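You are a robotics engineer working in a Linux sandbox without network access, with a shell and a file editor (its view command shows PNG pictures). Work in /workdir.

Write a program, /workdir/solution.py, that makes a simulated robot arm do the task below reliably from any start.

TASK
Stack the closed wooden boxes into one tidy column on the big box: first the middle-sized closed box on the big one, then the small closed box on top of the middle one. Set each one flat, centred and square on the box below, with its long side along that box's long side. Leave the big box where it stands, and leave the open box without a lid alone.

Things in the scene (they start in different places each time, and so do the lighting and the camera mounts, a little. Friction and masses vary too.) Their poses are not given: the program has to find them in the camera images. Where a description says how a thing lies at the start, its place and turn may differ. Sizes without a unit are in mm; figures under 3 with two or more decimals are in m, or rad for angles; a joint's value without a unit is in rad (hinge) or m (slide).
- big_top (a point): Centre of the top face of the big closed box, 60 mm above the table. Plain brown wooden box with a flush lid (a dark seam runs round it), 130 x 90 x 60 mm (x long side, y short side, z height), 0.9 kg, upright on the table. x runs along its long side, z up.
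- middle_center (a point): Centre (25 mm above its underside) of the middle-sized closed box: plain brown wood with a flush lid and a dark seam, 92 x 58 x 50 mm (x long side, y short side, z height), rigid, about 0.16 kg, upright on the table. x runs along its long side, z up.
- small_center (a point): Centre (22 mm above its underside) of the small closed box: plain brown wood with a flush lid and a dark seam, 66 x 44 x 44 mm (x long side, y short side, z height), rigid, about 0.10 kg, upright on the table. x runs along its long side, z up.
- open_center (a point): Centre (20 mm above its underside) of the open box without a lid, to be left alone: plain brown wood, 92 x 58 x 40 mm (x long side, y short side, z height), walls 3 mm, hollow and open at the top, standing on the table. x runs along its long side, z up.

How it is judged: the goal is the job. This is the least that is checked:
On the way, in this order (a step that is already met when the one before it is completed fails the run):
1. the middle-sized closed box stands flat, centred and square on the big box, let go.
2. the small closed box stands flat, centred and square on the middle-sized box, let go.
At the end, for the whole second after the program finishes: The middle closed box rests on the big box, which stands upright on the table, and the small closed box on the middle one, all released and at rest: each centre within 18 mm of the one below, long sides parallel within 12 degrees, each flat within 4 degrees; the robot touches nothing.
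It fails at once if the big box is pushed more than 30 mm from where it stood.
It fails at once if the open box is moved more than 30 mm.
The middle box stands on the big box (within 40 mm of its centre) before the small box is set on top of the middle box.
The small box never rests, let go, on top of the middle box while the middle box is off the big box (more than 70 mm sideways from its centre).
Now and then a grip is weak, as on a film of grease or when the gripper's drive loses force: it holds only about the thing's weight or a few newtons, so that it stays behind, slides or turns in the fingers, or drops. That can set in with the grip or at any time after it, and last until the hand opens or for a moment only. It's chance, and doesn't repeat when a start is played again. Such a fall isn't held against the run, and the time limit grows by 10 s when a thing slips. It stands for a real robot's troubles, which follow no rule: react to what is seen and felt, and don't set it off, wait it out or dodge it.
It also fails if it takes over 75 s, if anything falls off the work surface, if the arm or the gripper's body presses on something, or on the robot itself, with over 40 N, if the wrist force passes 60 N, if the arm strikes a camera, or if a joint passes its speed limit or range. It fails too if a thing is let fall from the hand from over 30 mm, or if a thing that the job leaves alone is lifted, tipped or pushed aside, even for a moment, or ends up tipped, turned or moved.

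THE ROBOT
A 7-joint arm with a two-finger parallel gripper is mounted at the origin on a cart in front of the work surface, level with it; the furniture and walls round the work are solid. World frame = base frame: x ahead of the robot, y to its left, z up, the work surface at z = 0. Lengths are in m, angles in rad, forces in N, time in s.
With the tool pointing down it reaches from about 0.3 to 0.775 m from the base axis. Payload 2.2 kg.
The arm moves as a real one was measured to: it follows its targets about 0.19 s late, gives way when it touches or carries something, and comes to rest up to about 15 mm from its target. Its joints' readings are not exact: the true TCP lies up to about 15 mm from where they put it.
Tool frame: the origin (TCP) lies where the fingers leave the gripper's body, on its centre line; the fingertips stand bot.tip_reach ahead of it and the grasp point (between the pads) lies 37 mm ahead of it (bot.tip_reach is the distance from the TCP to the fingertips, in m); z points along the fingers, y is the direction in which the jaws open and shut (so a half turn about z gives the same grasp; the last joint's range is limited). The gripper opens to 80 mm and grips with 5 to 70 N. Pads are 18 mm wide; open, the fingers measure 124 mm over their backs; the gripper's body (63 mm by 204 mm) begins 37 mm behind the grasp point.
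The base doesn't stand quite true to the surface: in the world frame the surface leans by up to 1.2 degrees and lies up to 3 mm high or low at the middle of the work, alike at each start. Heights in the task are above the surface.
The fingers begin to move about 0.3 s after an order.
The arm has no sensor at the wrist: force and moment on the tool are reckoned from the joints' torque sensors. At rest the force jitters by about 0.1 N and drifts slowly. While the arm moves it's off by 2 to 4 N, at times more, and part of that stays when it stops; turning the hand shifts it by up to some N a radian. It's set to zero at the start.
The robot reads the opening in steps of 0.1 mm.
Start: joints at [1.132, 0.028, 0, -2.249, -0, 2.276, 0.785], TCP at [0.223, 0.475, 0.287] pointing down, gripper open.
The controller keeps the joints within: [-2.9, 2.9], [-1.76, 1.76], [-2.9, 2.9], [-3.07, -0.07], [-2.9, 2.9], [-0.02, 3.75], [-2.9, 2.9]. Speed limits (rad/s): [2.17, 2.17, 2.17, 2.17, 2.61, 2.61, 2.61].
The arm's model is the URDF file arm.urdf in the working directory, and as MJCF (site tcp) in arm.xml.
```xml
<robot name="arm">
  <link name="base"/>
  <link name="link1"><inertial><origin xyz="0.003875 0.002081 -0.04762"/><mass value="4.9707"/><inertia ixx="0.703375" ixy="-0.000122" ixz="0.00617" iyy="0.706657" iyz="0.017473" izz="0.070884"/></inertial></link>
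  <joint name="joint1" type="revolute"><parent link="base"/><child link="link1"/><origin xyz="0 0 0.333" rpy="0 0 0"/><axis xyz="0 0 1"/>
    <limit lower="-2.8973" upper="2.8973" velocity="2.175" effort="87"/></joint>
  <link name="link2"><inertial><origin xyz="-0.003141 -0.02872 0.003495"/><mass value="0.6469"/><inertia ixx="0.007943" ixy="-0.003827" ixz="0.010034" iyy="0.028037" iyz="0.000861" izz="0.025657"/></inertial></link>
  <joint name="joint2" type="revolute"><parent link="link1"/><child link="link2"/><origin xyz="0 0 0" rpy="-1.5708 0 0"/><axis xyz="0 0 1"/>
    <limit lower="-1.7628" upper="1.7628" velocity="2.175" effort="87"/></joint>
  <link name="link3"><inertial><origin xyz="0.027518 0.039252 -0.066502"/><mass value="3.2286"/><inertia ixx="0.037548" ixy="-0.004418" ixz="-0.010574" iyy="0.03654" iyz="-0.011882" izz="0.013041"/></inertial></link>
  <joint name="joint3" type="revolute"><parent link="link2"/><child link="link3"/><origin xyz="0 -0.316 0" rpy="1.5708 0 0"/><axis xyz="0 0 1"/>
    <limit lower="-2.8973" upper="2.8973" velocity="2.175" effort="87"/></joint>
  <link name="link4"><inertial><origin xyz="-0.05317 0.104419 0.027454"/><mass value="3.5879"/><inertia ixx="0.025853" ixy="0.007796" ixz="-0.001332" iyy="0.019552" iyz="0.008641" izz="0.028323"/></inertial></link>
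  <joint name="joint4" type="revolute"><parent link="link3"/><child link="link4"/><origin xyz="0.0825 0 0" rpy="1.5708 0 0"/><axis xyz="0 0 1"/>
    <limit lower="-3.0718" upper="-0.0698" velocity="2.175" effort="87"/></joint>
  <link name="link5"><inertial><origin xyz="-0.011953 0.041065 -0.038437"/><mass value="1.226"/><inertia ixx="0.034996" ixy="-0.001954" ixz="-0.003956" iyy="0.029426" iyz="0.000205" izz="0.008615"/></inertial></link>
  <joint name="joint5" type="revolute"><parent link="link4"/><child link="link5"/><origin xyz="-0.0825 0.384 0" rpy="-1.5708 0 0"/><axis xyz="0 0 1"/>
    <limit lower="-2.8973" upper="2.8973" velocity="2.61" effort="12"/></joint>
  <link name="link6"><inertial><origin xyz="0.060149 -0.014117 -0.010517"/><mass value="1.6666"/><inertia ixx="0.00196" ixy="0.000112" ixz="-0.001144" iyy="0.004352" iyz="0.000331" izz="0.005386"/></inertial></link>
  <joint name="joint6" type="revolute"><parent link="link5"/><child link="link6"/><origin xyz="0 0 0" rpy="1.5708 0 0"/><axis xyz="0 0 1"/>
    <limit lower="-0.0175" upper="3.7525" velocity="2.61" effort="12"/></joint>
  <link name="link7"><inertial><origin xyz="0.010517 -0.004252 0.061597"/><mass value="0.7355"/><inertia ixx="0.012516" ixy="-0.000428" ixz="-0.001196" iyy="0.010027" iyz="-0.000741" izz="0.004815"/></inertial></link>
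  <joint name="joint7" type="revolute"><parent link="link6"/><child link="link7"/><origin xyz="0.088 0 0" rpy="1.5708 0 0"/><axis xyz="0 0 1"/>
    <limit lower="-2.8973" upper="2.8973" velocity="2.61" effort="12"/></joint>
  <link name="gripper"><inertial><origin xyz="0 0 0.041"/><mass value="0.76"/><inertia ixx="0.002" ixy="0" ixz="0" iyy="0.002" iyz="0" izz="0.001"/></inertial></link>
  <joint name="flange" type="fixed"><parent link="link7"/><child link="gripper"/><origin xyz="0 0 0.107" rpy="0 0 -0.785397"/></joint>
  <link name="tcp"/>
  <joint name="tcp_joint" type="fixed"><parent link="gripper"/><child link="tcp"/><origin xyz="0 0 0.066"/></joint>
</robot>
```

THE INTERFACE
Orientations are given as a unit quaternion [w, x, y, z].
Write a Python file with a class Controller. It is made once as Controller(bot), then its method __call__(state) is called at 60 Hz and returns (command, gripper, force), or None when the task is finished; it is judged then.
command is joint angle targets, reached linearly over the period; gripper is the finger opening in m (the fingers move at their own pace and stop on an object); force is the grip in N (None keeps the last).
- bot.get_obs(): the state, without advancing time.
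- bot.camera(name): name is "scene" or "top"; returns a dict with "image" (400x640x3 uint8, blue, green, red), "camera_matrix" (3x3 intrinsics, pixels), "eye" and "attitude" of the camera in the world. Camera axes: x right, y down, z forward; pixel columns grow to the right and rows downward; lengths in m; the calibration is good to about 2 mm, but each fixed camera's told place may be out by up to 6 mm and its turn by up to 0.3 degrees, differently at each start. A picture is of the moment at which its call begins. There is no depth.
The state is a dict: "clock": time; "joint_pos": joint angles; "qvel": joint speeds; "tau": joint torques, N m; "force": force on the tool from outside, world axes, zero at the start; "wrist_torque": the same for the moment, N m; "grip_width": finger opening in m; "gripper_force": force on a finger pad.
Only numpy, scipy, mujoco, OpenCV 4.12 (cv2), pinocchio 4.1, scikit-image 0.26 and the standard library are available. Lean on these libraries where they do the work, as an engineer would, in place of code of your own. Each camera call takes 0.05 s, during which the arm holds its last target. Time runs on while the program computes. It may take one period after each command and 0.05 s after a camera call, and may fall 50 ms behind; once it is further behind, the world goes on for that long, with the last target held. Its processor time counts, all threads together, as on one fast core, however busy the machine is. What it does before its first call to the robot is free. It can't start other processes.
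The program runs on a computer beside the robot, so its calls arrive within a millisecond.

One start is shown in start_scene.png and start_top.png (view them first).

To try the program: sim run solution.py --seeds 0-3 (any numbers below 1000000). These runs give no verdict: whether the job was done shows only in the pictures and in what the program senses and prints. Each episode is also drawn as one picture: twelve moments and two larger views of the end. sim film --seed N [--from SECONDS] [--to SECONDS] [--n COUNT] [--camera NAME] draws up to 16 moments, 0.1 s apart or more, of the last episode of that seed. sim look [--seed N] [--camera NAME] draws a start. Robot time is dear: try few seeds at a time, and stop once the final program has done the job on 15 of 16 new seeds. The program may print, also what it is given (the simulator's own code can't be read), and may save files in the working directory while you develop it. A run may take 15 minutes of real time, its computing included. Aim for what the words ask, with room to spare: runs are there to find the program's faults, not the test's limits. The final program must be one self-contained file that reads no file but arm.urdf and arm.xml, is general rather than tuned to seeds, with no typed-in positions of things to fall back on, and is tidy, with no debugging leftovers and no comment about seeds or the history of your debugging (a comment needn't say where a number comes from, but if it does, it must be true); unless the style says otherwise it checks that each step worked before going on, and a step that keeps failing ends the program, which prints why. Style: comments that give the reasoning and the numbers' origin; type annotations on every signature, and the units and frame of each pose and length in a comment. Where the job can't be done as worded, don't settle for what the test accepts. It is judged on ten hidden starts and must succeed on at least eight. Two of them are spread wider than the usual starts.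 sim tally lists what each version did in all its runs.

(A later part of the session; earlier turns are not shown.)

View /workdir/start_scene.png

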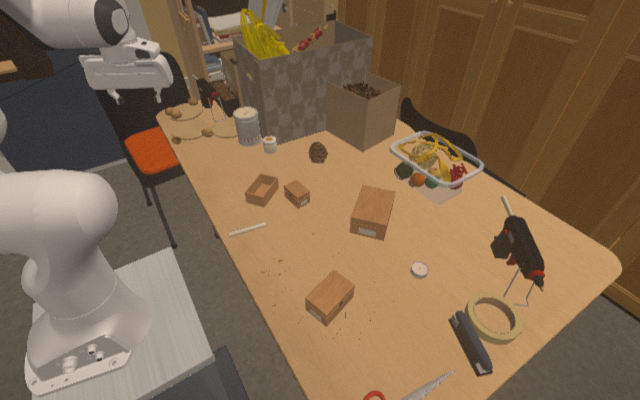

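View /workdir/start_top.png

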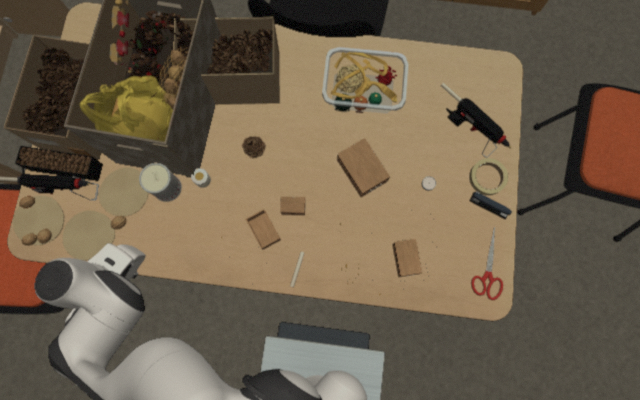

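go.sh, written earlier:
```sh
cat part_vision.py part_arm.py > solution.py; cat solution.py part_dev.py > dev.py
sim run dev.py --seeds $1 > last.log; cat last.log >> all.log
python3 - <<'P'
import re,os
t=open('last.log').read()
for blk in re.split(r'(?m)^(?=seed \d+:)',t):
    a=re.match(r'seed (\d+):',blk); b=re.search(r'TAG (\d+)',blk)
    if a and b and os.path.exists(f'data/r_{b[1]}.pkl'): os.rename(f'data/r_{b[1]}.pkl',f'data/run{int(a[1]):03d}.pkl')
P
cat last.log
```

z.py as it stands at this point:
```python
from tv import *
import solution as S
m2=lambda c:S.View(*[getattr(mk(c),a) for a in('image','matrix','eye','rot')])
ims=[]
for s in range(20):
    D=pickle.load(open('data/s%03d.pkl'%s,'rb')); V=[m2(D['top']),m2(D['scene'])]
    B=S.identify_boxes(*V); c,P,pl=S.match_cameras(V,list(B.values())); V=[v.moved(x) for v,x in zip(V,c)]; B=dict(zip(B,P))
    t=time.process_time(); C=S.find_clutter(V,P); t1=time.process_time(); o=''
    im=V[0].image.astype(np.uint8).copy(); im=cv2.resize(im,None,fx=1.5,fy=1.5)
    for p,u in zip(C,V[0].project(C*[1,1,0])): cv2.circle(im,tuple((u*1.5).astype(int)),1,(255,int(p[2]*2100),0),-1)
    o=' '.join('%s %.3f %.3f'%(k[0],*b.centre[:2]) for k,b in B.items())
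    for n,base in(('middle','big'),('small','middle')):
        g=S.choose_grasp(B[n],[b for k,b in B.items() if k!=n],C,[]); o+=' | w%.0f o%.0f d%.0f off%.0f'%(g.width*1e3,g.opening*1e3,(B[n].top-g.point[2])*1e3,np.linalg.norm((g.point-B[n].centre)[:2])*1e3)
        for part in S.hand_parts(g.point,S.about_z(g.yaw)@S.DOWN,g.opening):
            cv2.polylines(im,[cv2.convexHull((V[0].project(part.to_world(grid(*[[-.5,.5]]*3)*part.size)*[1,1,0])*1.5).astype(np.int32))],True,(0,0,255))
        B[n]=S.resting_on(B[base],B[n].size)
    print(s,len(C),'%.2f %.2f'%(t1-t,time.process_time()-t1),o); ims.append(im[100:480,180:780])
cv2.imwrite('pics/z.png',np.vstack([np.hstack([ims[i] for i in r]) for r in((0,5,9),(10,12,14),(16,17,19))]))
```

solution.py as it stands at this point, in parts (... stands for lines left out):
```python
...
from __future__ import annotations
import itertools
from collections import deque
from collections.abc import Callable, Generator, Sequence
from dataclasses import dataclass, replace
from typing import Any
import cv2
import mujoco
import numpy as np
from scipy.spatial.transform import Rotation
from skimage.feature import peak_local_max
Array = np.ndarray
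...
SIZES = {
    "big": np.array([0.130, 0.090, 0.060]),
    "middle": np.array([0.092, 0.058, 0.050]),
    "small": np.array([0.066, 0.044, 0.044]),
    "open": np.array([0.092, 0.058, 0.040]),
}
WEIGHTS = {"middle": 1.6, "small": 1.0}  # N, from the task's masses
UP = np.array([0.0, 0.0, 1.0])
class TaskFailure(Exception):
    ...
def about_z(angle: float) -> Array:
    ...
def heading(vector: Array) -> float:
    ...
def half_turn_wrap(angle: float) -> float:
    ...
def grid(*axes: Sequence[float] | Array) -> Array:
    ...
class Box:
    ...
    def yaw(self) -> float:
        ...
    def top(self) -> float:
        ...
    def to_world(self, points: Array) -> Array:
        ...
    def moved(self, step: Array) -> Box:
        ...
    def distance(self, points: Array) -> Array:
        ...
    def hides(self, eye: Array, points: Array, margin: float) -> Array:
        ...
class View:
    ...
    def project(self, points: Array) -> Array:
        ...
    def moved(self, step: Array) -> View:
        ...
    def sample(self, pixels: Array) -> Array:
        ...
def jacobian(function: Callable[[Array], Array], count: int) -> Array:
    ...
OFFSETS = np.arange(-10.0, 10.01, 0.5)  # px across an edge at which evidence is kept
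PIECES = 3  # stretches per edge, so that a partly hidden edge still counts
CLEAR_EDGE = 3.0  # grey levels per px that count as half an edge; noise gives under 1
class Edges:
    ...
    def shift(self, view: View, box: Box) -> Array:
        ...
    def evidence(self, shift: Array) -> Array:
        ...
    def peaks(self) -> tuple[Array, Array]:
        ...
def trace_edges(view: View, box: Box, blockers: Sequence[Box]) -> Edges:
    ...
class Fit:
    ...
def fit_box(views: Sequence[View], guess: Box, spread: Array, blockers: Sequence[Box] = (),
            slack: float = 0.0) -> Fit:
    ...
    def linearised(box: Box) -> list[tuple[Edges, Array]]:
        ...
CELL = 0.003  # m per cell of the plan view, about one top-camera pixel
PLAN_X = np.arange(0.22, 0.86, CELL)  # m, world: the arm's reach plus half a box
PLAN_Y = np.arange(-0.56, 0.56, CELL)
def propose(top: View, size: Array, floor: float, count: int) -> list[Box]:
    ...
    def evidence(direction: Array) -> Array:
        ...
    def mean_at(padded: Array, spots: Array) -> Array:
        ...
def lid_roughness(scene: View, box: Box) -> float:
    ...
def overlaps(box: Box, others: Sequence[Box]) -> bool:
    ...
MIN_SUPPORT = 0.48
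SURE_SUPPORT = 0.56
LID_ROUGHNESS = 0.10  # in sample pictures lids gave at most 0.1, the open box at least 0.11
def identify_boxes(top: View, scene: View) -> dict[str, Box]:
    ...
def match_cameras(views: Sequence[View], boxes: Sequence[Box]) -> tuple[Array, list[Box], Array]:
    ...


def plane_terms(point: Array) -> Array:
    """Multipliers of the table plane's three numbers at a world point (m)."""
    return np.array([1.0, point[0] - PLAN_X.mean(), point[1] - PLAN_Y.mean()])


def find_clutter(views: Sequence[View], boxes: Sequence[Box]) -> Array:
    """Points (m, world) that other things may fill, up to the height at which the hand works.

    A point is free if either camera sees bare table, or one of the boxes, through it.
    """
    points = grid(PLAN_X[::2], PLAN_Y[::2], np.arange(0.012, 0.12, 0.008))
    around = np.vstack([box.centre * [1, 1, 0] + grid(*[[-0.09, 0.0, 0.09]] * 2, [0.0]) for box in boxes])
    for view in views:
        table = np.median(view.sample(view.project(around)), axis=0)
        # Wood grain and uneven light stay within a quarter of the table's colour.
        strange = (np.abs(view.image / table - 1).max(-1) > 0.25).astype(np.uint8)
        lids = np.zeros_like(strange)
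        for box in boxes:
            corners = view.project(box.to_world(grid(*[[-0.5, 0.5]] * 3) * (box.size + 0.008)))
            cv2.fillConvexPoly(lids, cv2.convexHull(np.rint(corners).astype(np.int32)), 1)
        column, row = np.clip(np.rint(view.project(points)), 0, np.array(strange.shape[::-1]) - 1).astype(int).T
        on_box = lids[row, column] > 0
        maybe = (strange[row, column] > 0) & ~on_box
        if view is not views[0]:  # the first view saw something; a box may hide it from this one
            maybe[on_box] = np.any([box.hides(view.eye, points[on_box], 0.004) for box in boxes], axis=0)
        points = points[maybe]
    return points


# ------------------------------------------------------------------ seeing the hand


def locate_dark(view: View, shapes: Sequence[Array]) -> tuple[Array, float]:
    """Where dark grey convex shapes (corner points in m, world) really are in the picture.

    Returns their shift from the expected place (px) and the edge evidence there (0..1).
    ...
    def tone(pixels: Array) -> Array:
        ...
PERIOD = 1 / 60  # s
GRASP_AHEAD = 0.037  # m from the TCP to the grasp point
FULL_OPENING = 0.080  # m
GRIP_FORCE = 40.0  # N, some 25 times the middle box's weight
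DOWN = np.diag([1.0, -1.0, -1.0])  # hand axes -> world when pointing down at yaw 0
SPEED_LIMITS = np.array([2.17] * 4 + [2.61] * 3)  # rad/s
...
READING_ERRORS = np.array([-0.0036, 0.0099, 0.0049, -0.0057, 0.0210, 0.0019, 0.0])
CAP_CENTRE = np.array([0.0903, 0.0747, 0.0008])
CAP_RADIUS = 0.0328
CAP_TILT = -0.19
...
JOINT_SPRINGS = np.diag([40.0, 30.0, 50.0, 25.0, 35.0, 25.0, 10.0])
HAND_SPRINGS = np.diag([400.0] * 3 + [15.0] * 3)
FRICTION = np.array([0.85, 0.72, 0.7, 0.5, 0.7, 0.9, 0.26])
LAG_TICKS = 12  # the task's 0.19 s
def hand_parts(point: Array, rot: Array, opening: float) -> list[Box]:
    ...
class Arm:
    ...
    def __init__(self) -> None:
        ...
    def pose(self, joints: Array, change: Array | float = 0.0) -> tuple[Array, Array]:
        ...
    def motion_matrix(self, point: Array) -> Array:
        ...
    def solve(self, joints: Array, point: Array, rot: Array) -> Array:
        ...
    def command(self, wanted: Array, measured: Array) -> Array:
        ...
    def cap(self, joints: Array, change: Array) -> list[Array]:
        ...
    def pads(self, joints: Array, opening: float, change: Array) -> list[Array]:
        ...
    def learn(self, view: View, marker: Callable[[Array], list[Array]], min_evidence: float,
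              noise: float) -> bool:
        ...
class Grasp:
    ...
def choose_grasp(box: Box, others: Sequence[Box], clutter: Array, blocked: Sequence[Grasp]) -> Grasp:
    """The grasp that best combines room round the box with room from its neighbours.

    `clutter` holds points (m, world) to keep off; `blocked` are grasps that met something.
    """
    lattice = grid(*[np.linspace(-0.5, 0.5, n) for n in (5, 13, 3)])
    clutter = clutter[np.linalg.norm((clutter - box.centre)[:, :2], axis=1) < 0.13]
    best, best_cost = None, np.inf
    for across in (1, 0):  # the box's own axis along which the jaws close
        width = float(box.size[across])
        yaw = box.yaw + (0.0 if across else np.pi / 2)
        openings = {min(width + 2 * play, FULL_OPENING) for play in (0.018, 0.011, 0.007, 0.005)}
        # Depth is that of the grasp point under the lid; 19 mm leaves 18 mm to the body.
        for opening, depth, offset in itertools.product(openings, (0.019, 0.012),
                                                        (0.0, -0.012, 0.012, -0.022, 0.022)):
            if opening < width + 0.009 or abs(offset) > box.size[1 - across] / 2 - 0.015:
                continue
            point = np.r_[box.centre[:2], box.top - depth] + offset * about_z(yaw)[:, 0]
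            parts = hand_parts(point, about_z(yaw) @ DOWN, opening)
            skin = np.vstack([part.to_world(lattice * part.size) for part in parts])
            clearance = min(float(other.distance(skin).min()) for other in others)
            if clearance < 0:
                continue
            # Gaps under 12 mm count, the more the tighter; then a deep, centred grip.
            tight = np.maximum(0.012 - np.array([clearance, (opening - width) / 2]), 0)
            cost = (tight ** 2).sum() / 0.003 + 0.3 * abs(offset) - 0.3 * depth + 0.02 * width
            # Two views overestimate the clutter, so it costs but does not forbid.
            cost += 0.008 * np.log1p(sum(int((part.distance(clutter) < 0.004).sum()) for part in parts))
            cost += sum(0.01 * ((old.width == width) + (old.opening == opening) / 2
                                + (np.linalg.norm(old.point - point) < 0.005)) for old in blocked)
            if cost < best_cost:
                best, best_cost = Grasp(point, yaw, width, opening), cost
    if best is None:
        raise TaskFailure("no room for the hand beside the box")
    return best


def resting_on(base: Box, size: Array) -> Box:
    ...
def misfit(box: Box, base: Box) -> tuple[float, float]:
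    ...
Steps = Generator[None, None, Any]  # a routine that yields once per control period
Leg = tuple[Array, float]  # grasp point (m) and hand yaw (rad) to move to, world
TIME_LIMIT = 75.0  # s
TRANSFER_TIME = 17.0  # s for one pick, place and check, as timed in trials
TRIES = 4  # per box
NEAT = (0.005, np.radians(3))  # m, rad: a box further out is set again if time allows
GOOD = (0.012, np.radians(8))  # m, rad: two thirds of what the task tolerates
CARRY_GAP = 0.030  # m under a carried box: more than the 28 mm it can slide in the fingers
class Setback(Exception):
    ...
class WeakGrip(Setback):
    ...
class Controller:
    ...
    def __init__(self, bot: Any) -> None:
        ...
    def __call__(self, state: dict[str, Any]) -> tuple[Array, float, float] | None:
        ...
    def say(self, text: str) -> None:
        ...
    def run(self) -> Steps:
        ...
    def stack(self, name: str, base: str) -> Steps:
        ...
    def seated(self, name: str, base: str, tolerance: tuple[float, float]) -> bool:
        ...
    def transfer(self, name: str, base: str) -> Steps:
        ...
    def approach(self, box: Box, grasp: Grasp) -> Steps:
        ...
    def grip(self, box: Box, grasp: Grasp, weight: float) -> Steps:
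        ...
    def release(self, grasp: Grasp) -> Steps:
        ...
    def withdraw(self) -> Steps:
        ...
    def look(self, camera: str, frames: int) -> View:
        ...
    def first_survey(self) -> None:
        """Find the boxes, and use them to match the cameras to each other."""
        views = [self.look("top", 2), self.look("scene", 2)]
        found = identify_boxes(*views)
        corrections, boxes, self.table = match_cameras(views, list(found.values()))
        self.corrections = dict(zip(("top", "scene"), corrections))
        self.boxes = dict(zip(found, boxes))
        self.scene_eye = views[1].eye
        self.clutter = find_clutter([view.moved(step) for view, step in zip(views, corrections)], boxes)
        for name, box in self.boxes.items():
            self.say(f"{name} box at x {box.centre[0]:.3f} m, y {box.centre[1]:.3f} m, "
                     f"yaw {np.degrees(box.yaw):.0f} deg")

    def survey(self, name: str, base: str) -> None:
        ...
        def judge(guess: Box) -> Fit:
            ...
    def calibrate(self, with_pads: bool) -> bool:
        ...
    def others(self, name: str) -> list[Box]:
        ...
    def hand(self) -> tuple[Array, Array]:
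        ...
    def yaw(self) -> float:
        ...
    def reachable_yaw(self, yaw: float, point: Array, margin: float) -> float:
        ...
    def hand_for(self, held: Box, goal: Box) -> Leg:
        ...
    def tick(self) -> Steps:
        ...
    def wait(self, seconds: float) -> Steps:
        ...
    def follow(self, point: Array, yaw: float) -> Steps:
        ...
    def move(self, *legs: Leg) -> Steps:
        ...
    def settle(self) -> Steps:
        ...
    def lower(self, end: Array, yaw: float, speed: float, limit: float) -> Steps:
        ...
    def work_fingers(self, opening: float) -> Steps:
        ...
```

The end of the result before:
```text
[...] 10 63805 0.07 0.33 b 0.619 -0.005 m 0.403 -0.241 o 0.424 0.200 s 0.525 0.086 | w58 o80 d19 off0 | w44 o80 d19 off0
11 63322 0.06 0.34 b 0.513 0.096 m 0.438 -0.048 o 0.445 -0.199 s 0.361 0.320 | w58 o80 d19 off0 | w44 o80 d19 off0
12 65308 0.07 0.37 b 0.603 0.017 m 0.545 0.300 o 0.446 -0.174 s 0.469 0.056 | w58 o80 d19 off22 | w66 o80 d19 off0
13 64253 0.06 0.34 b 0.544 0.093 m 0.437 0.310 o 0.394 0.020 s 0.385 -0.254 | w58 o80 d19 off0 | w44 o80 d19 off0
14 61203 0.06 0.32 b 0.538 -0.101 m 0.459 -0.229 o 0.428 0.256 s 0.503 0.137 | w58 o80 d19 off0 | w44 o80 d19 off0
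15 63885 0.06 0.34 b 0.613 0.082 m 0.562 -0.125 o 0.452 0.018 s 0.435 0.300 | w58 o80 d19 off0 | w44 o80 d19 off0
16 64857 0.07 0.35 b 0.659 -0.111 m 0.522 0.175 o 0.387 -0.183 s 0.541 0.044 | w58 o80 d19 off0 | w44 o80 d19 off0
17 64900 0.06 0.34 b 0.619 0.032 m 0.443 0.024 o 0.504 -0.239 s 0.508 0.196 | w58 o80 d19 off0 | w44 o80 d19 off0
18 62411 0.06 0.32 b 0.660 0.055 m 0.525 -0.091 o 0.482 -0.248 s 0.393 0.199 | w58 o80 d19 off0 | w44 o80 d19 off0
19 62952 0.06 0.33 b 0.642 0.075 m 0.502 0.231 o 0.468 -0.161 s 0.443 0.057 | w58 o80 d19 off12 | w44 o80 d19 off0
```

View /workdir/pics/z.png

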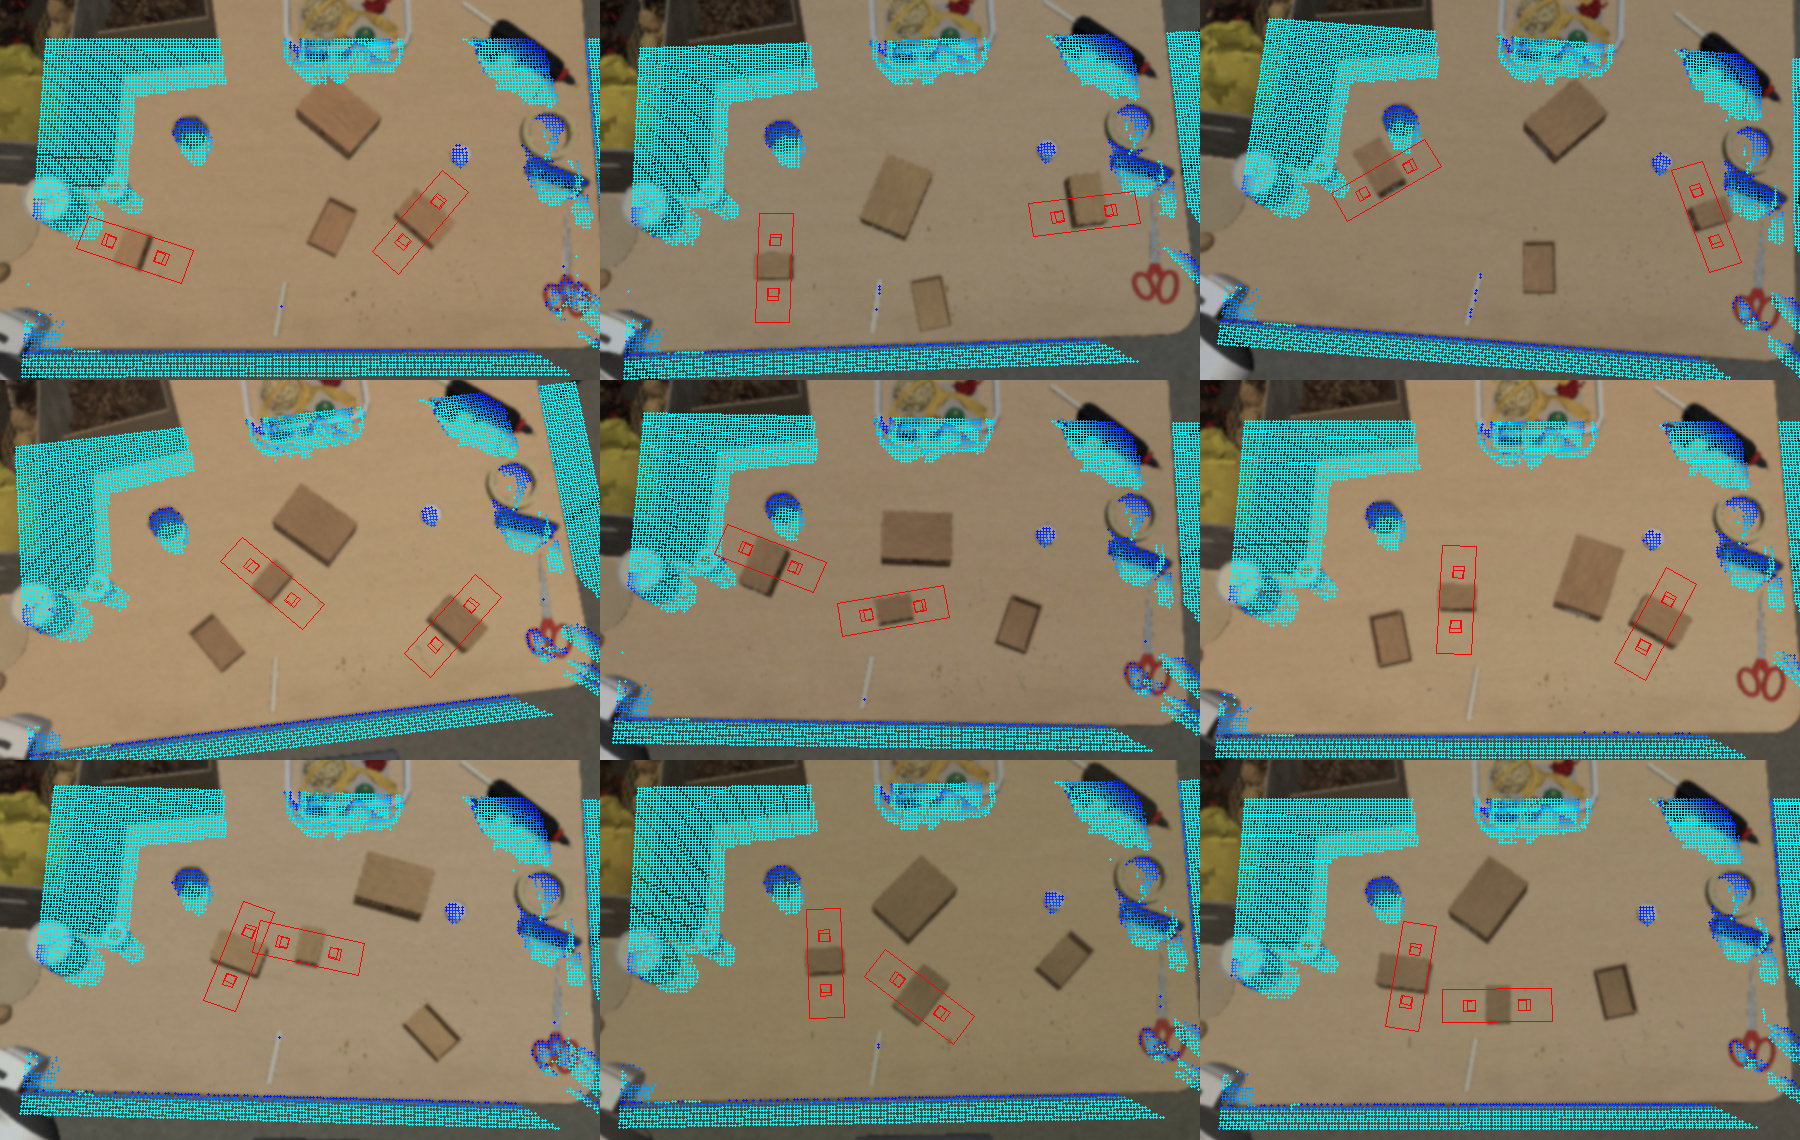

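```bash
cd /workdir; python3 - <<'E'
def R(a,b):
    global s
    assert s.count(a)==1,(s.count(a),a); s=s.replace(a,b)
s=open('part_vision.py').read()
i=s.index("def find_clutter"); j=s.index("# ------------------------------------------------------------------ seeing the hand")
s=s[:i]+'''def find_clutter(top: View, scene: View, boxes: Sequence[Box]) -> Array:
    """Points (m, world) that other things may fill, up to the height at which the hand works.

    A point is free if either camera sees bare table, or one of the boxes, through it. Things
    stand on the table, so whatever lies above a free point is taken to be free too.
    """
    around = np.vstack([box.centre * [1, 1, 0] + grid(*[[-0.09, 0.0, 0.09]] * 2, [0.0]) for box in boxes])
    heights = np.arange(0.012, 0.12, 0.008)
    points = grid(PLAN_X[::2], PLAN_Y[::2], heights)
    filled = np.ones(len(points), bool)
    for view in (top, scene):
        table = np.median(view.sample(view.project(around)), axis=0)
        # Wood grain and uneven light stay within a quarter of the table's colour.
        strange = np.abs(view.image / table - 1).max(-1) > 0.25
        outlines = np.zeros(strange.shape, np.uint8)
        for box in boxes:
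            corners = view.project(box.to_world(grid(*[[-0.5, 0.5]] * 3) * (box.size + 0.008)))
            cv2.fillConvexPoly(outlines, cv2.convexHull(np.rint(corners).astype(np.int32)), 1)
        column, row = np.rint(view.project(points)).clip(0, np.array(strange.shape[::-1]) - 1).astype(int).T
        on_box = outlines[row, column] > 0
        maybe = strange[row, column] & ~on_box
        if view is scene:  # the oblique view cannot clear what is behind a box
            maybe[on_box] = np.any([box.hides(view.eye, points[on_box], 0.004) for box in boxes], axis=0)
        filled &= maybe
    return points[np.logical_and.accumulate(filled.reshape(-1, len(heights)), axis=1).ravel()]


'''+s[j:]
open('part_vision.py','w').write(s)
s=open('part_arm.py').read()
R("find_clutter([view.moved(step) for view, step in zip(views, corrections)], boxes)","find_clutter(views[0].moved(corrections[0]), views[1].moved(corrections[1]), boxes)")
R("cost = (tight ** 2).sum() / 0.003 + 0.3 * abs(offset) - 0.3 * depth","cost = (tight ** 2).sum() / 0.003 + offset ** 2 / 0.04 - 0.3 * depth")
R("cost += 0.008 * np.log1p","cost += 0.005 * np.log1p")
open('part_arm.py','w').write(s)
E
cat part_vision.py part_arm.py > solution.py; sed -i 's/find_clutter(V,P)/find_clutter(*V,P)/' z.py; OMP_NUM_THREADS=1 python3 z.py | grep -v 'd19 off0 | w44 o80 d19 off0';  time bash go.sh 4,5,9,10,11,12,13,14 | grep -v -e drawn -e printed -e TAG -e 'box at x'
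```

```text
2 54661 0.09 0.31 b 0.692 -0.136 m 0.533 -0.139 o 0.455 0.254 s 0.542 0.009 | w58 o80 d12 off0 | w44 o80 d19 off0
9 51901 0.08 0.30 b 0.681 -0.040 m 0.564 0.300 o 0.402 -0.010 s 0.526 -0.320 | w58 o80 d19 off12 | w44 o80 d19 off0
12 52574 0.09 0.29 b 0.603 0.017 m 0.545 0.300 o 0.446 -0.174 s 0.469 0.056 | w58 o80 d12 off0 | w66 o80 d19 off0
seed 4: ran (38.56 s, 1.07 s of it while the program computed)
  peaks (forces smoothed over 0.04 s; joint_speed as a share of its limit): {'wrist_N': 18.84, 'joint_speed': 0.66}
      3.4 s  DBG calib True [-3.6  2.5 -2. ] [-2.  10.8  6.3 -7.2 20.5  1.8 -0.  -2.2  1.2 -1. ]
      9.8 s  DBG calib True [-0.1  0.2 -0.3] [-2.  10.8  6.1 -6.9 20.5  2.4  0.  -2.6  1.5 -1.5]
     16.5 s  DBG survey 0.74 [0.655 0.005 0.082]
     16.7 s  middle box is 0.2 mm and 0.1 deg off the big box
     18.9 s  DBG calib True [-0.5  0.2  0. ] [-2.3 10.5  5.7 -7.3 20.4  2.3 -0.  -2.9  2.1 -1.4]
     23.1 s  small box: the grip fell to 17 N; gripping anew
     30.3 s  DBG calib True [-0.1  0.  -0. ] [-2.3 10.5  5.7 -7.1 20.4  2.4  0.  -3.   2.1 -1.5]
     37.0 s  DBG survey 0.75 [0.656 0.006 0.128]
     37.3 s  small box is 1.4 mm and 0.2 deg off the middle box
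     37.3 s  done: the column stands
seed 5: ran (32.88 s, 1.1 s of it while the program computed)
  peaks (forces smoothed over 0.04 s; joint_speed as a share of its limit): {'wrist_N': 7.6, 'joint_speed': 0.69}
      4.5 s  DBG calib True [ 0.4  2.  -1.9] [-2.5 10.5  5.5 -5.9 20.4  2.8  0.  -0.1  1.1 -1.6]
     10.2 s  DBG calib True [-0.2  0.   0. ] [-2.4 10.3  5.6 -5.9 20.4  2.9  0.  -0.3  1.  -1.7]
     16.4 s  DBG survey 0.68 [0.532 0.058 0.082]
     16.6 s  middle box is 0.9 mm and 0.9 deg off the big box
     18.6 s  DBG calib True [ 0.4 -0.1  1. ] [-2.9  9.8  4.9 -6.1 20.4  3.3  0.  -0.3  1.4 -0.9]
     25.9 s  DBG calib True [-0.1  0.  -0. ] [-2.9  9.6  4.8 -6.1 20.4  3.5  0.  -0.5  1.5 -1.1]
     31.3 s  DBG survey 0.70 [0.533 0.059 0.129]
     31.5 s  small box is 1.9 mm and 0.4 deg off the middle box
     31.5 s  done: the column stands
seed 9: ran (37.06 s, 1.27 s of it while the program computed)
  peaks (forces smoothed over 0.04 s; joint_speed as a share of its limit): {'wrist_N': 6.21, 'joint_speed': 0.66}
      3.5 s  DBG calib True [-1.2  3.1 -0.6] [-2.1 10.7  6.4 -6.1 21.1  1.  -0.   0.2  1.6  0.1]
      9.7 s  DBG calib True [ 0.4  0.7 -0.4] [-1.7 10.8  6.6 -6.3 21.   1.1 -0.   0.7  1.9 -0.2]
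     16.5 s  DBG survey 0.74 [ 0.679 -0.039  0.084]
     16.7 s  middle box is 2.0 mm and 0.8 deg off the big box
     20.0 s  DBG calib True [-0.6 -0.9 -0.6] [-1.8 10.9  5.8 -5.4 20.   1.4  0.   0.1  1.8 -1.1]
     28.5 s  DBG calib True [ 0.2  0.1 -0.1] [-1.6 11.1  5.6 -5.3 19.7  1.2  0.   0.3  2.  -1.1]
     35.5 s  DBG survey 0.75 [ 0.681 -0.039  0.131]
     35.7 s  small box is 2.1 mm and 0.1 deg off the middle box
     35.7 s  done: the column stands
seed 10: ran (32.36 s, 1.11 s of it while the program computed)
  peaks (forces smoothed over 0.04 s; joint_speed as a share of its limit): {'wrist_N': 6.74, 'joint_speed': 0.73}
      4.2 s  DBG calib True [-1.1  4.6  1.4] [-2.1  9.1  6.6 -6.7 21.2  2.  -0.  -1.6  3.1  1.4]
      9.6 s  DBG calib True [-0.1 -0.8  0.6] [-3.1  8.7  6.5 -7.3 21.6  2.1 -0.  -1.5  2.9  1.9]
     15.9 s  DBG survey 0.71 [ 0.621 -0.006  0.084]
     16.1 s  middle box is 1.3 mm and 0.1 deg off the big box
     18.3 s  DBG calib True [ 1.  -1.2 -0.9] [-4.   8.8  5.6 -8.7 21.6  2.8 -0.  -0.2  2.8  1.6]
     25.0 s  DBG calib True [-0.2 -0.2  0.1] [-4.1  8.6  5.6 -8.6 21.7  3.  -0.  -0.5  2.7  1.5]
     30.8 s  DBG survey 0.75 [ 0.622 -0.005  0.131]
     31.0 s  small box is 1.8 mm and 0.1 deg off the middle box
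     31.0 s  done: the column stands
seed 11: ran (32.31 s, 1.24 s of it while the program computed)
  peaks (forces smoothed over 0.04 s; joint_speed as a share of its limit): {'wrist_N': 8.83, 'joint_speed': 0.68}
      3.9 s  DBG calib True [-5.5  1.3 -2.4] [-3.3 11.1  5.2 -8.6 20.9  1.5 -0.  -3.6  0.8 -1. ]
      9.4 s  DBG calib True [-0.3  0.1  0.1] [-2.9 10.8  5.5 -8.3 20.8  2.  -0.  -4.1  0.5 -1.2]
     15.4 s  DBG survey 0.63 [0.513 0.096 0.081]
     15.7 s  middle box is 0.2 mm and 0.2 deg off the big box
     17.9 s  DBG calib True [-0.7  0.1  1.3] [-2.6 10.1  5.8 -7.7 20.8  2.1  0.  -4.9  0.1 -0.5]
     25.5 s  DBG calib True [-0.1 -0.  -0. ] [-2.6 10.   5.7 -7.7 20.8  2.2  0.  -5.   0.1 -0.6]
     30.8 s  DBG survey 0.68 [0.514 0.098 0.129]
     31.0 s  small box is 2.3 mm and 0.3 deg off the middle box
     31.0 s  done: the column stands
seed 12: ran (34.39 s, 1.16 s of it while the program computed)
  peaks (forces smoothed over 0.04 s; joint_speed as a share of its limit): {'wrist_N': 6.12, 'joint_speed': 0.69}
      5.4 s  DBG calib True [-0.1  1.1 -2.7] [-2.7 11.2  4.6 -5.9 19.7  2.3  0.   0.3  1.  -1.8]
     11.9 s  DBG calib True [-0.2  0.5 -0.4] [-2.9 11.   4.3 -6.1 19.5  2.8  0.   0.   1.8 -2.4]
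     18.2 s  DBG survey 0.72 [0.603 0.018 0.079]
     18.4 s  middle box is 1.9 mm and 0.2 deg off the big box
     20.6 s  DBG calib True [-1.   0.3  0.5] [-3.5 10.8  3.8 -6.9 19.4  2.6  0.  -0.7  2.6 -1.7]
     27.1 s  DBG calib True [-0.1 -0.  -0. ] [-3.5 10.7  3.8 -6.8 19.4  2.7  0.  -0.8  2.6 -1.8]
     32.9 s  DBG survey 0.77 [0.604 0.02  0.127]
     33.1 s  small box is 1.5 mm and 0.1 deg off the middle box
     33.1 s  done: the column stands
seed 13: ran (32.38 s, 1.28 s of it while the program computed)
  peaks (forces smoothed over 0.04 s; joint_speed as a share of its limit): {'wrist_N': 6.33, 'joint_speed': 0.77}
      3.3 s  DBG calib True [1.2 3.  1. ] [-2.7  9.3  5.4 -4.3 20.4  2.2  0.   0.9  1.8  0.2]
      9.3 s  DBG calib True [-0.1  0.4 -0.3] [-2.7  9.2  5.3 -4.5 20.2  2.6  0.   0.7  2.3 -0.2]
     15.0 s  DBG survey 0.66 [0.545 0.094 0.082]
     15.2 s  middle box is 1.2 mm and 0.4 deg off the big box
     18.2 s  DBG calib True [-1.   1.3 -0.1] [-3.5  8.8  4.6 -5.9 20.7  2.9 -0.   0.6  3.8  0. ]
     25.3 s  DBG calib True [-0.1 -0.1  0. ] [-3.5  8.6  4.7 -6.  20.8  3.  -0.   0.6  3.7  0. ]
     30.9 s  DBG survey 0.68 [0.547 0.095 0.13 ]
     31.1 s  small box is 2.7 mm and 0.4 deg off the middle box
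     31.1 s  done: the column stands
seed 14: ran (32.18 s, 0.65 s of it while the program computed)
  peaks (forces smoothed over 0.04 s; joint_speed as a share of its limit): {'wrist_N': 6.81, 'joint_speed': 0.68}
      3.9 s  DBG calib True [-2.3  6.8 -1.3] [-1.3 10.3  7.3 -7.9 20.8  2.  -0.  -2.4  4.1 -0.4]
      9.7 s  DBG calib True [ 0.   0.3 -0.2] [-1.  10.3  7.5 -7.6 20.7  2.3  0.  -2.6  4.1 -0.7]
     16.2 s  DBG survey 0.64 [ 0.539 -0.1    0.082]
     16.4 s  middle box is 1.1 mm and 0.3 deg off the big box
     18.6 s  DBG calib True [0.2 0.2 0.4] [-1.2 10.2  7.1 -7.2 20.5  2.2 -0.  -2.6  4.5 -0.5]
     25.0 s  DBG calib True [-0.   0.1 -0.1] [-1.3 10.1  7.  -7.2 20.5  2.4  0.  -2.7  4.7 -0.7]
     30.7 s  DBG survey 0.63 [ 0.54  -0.099  0.129]
     30.9 s  small box is 1.8 mm and 1.0 deg off the middle box
     30.9 s  done: the column stands
8 run

real	1m38.209s
user	0m0.074s
sys	0m0.012s
```

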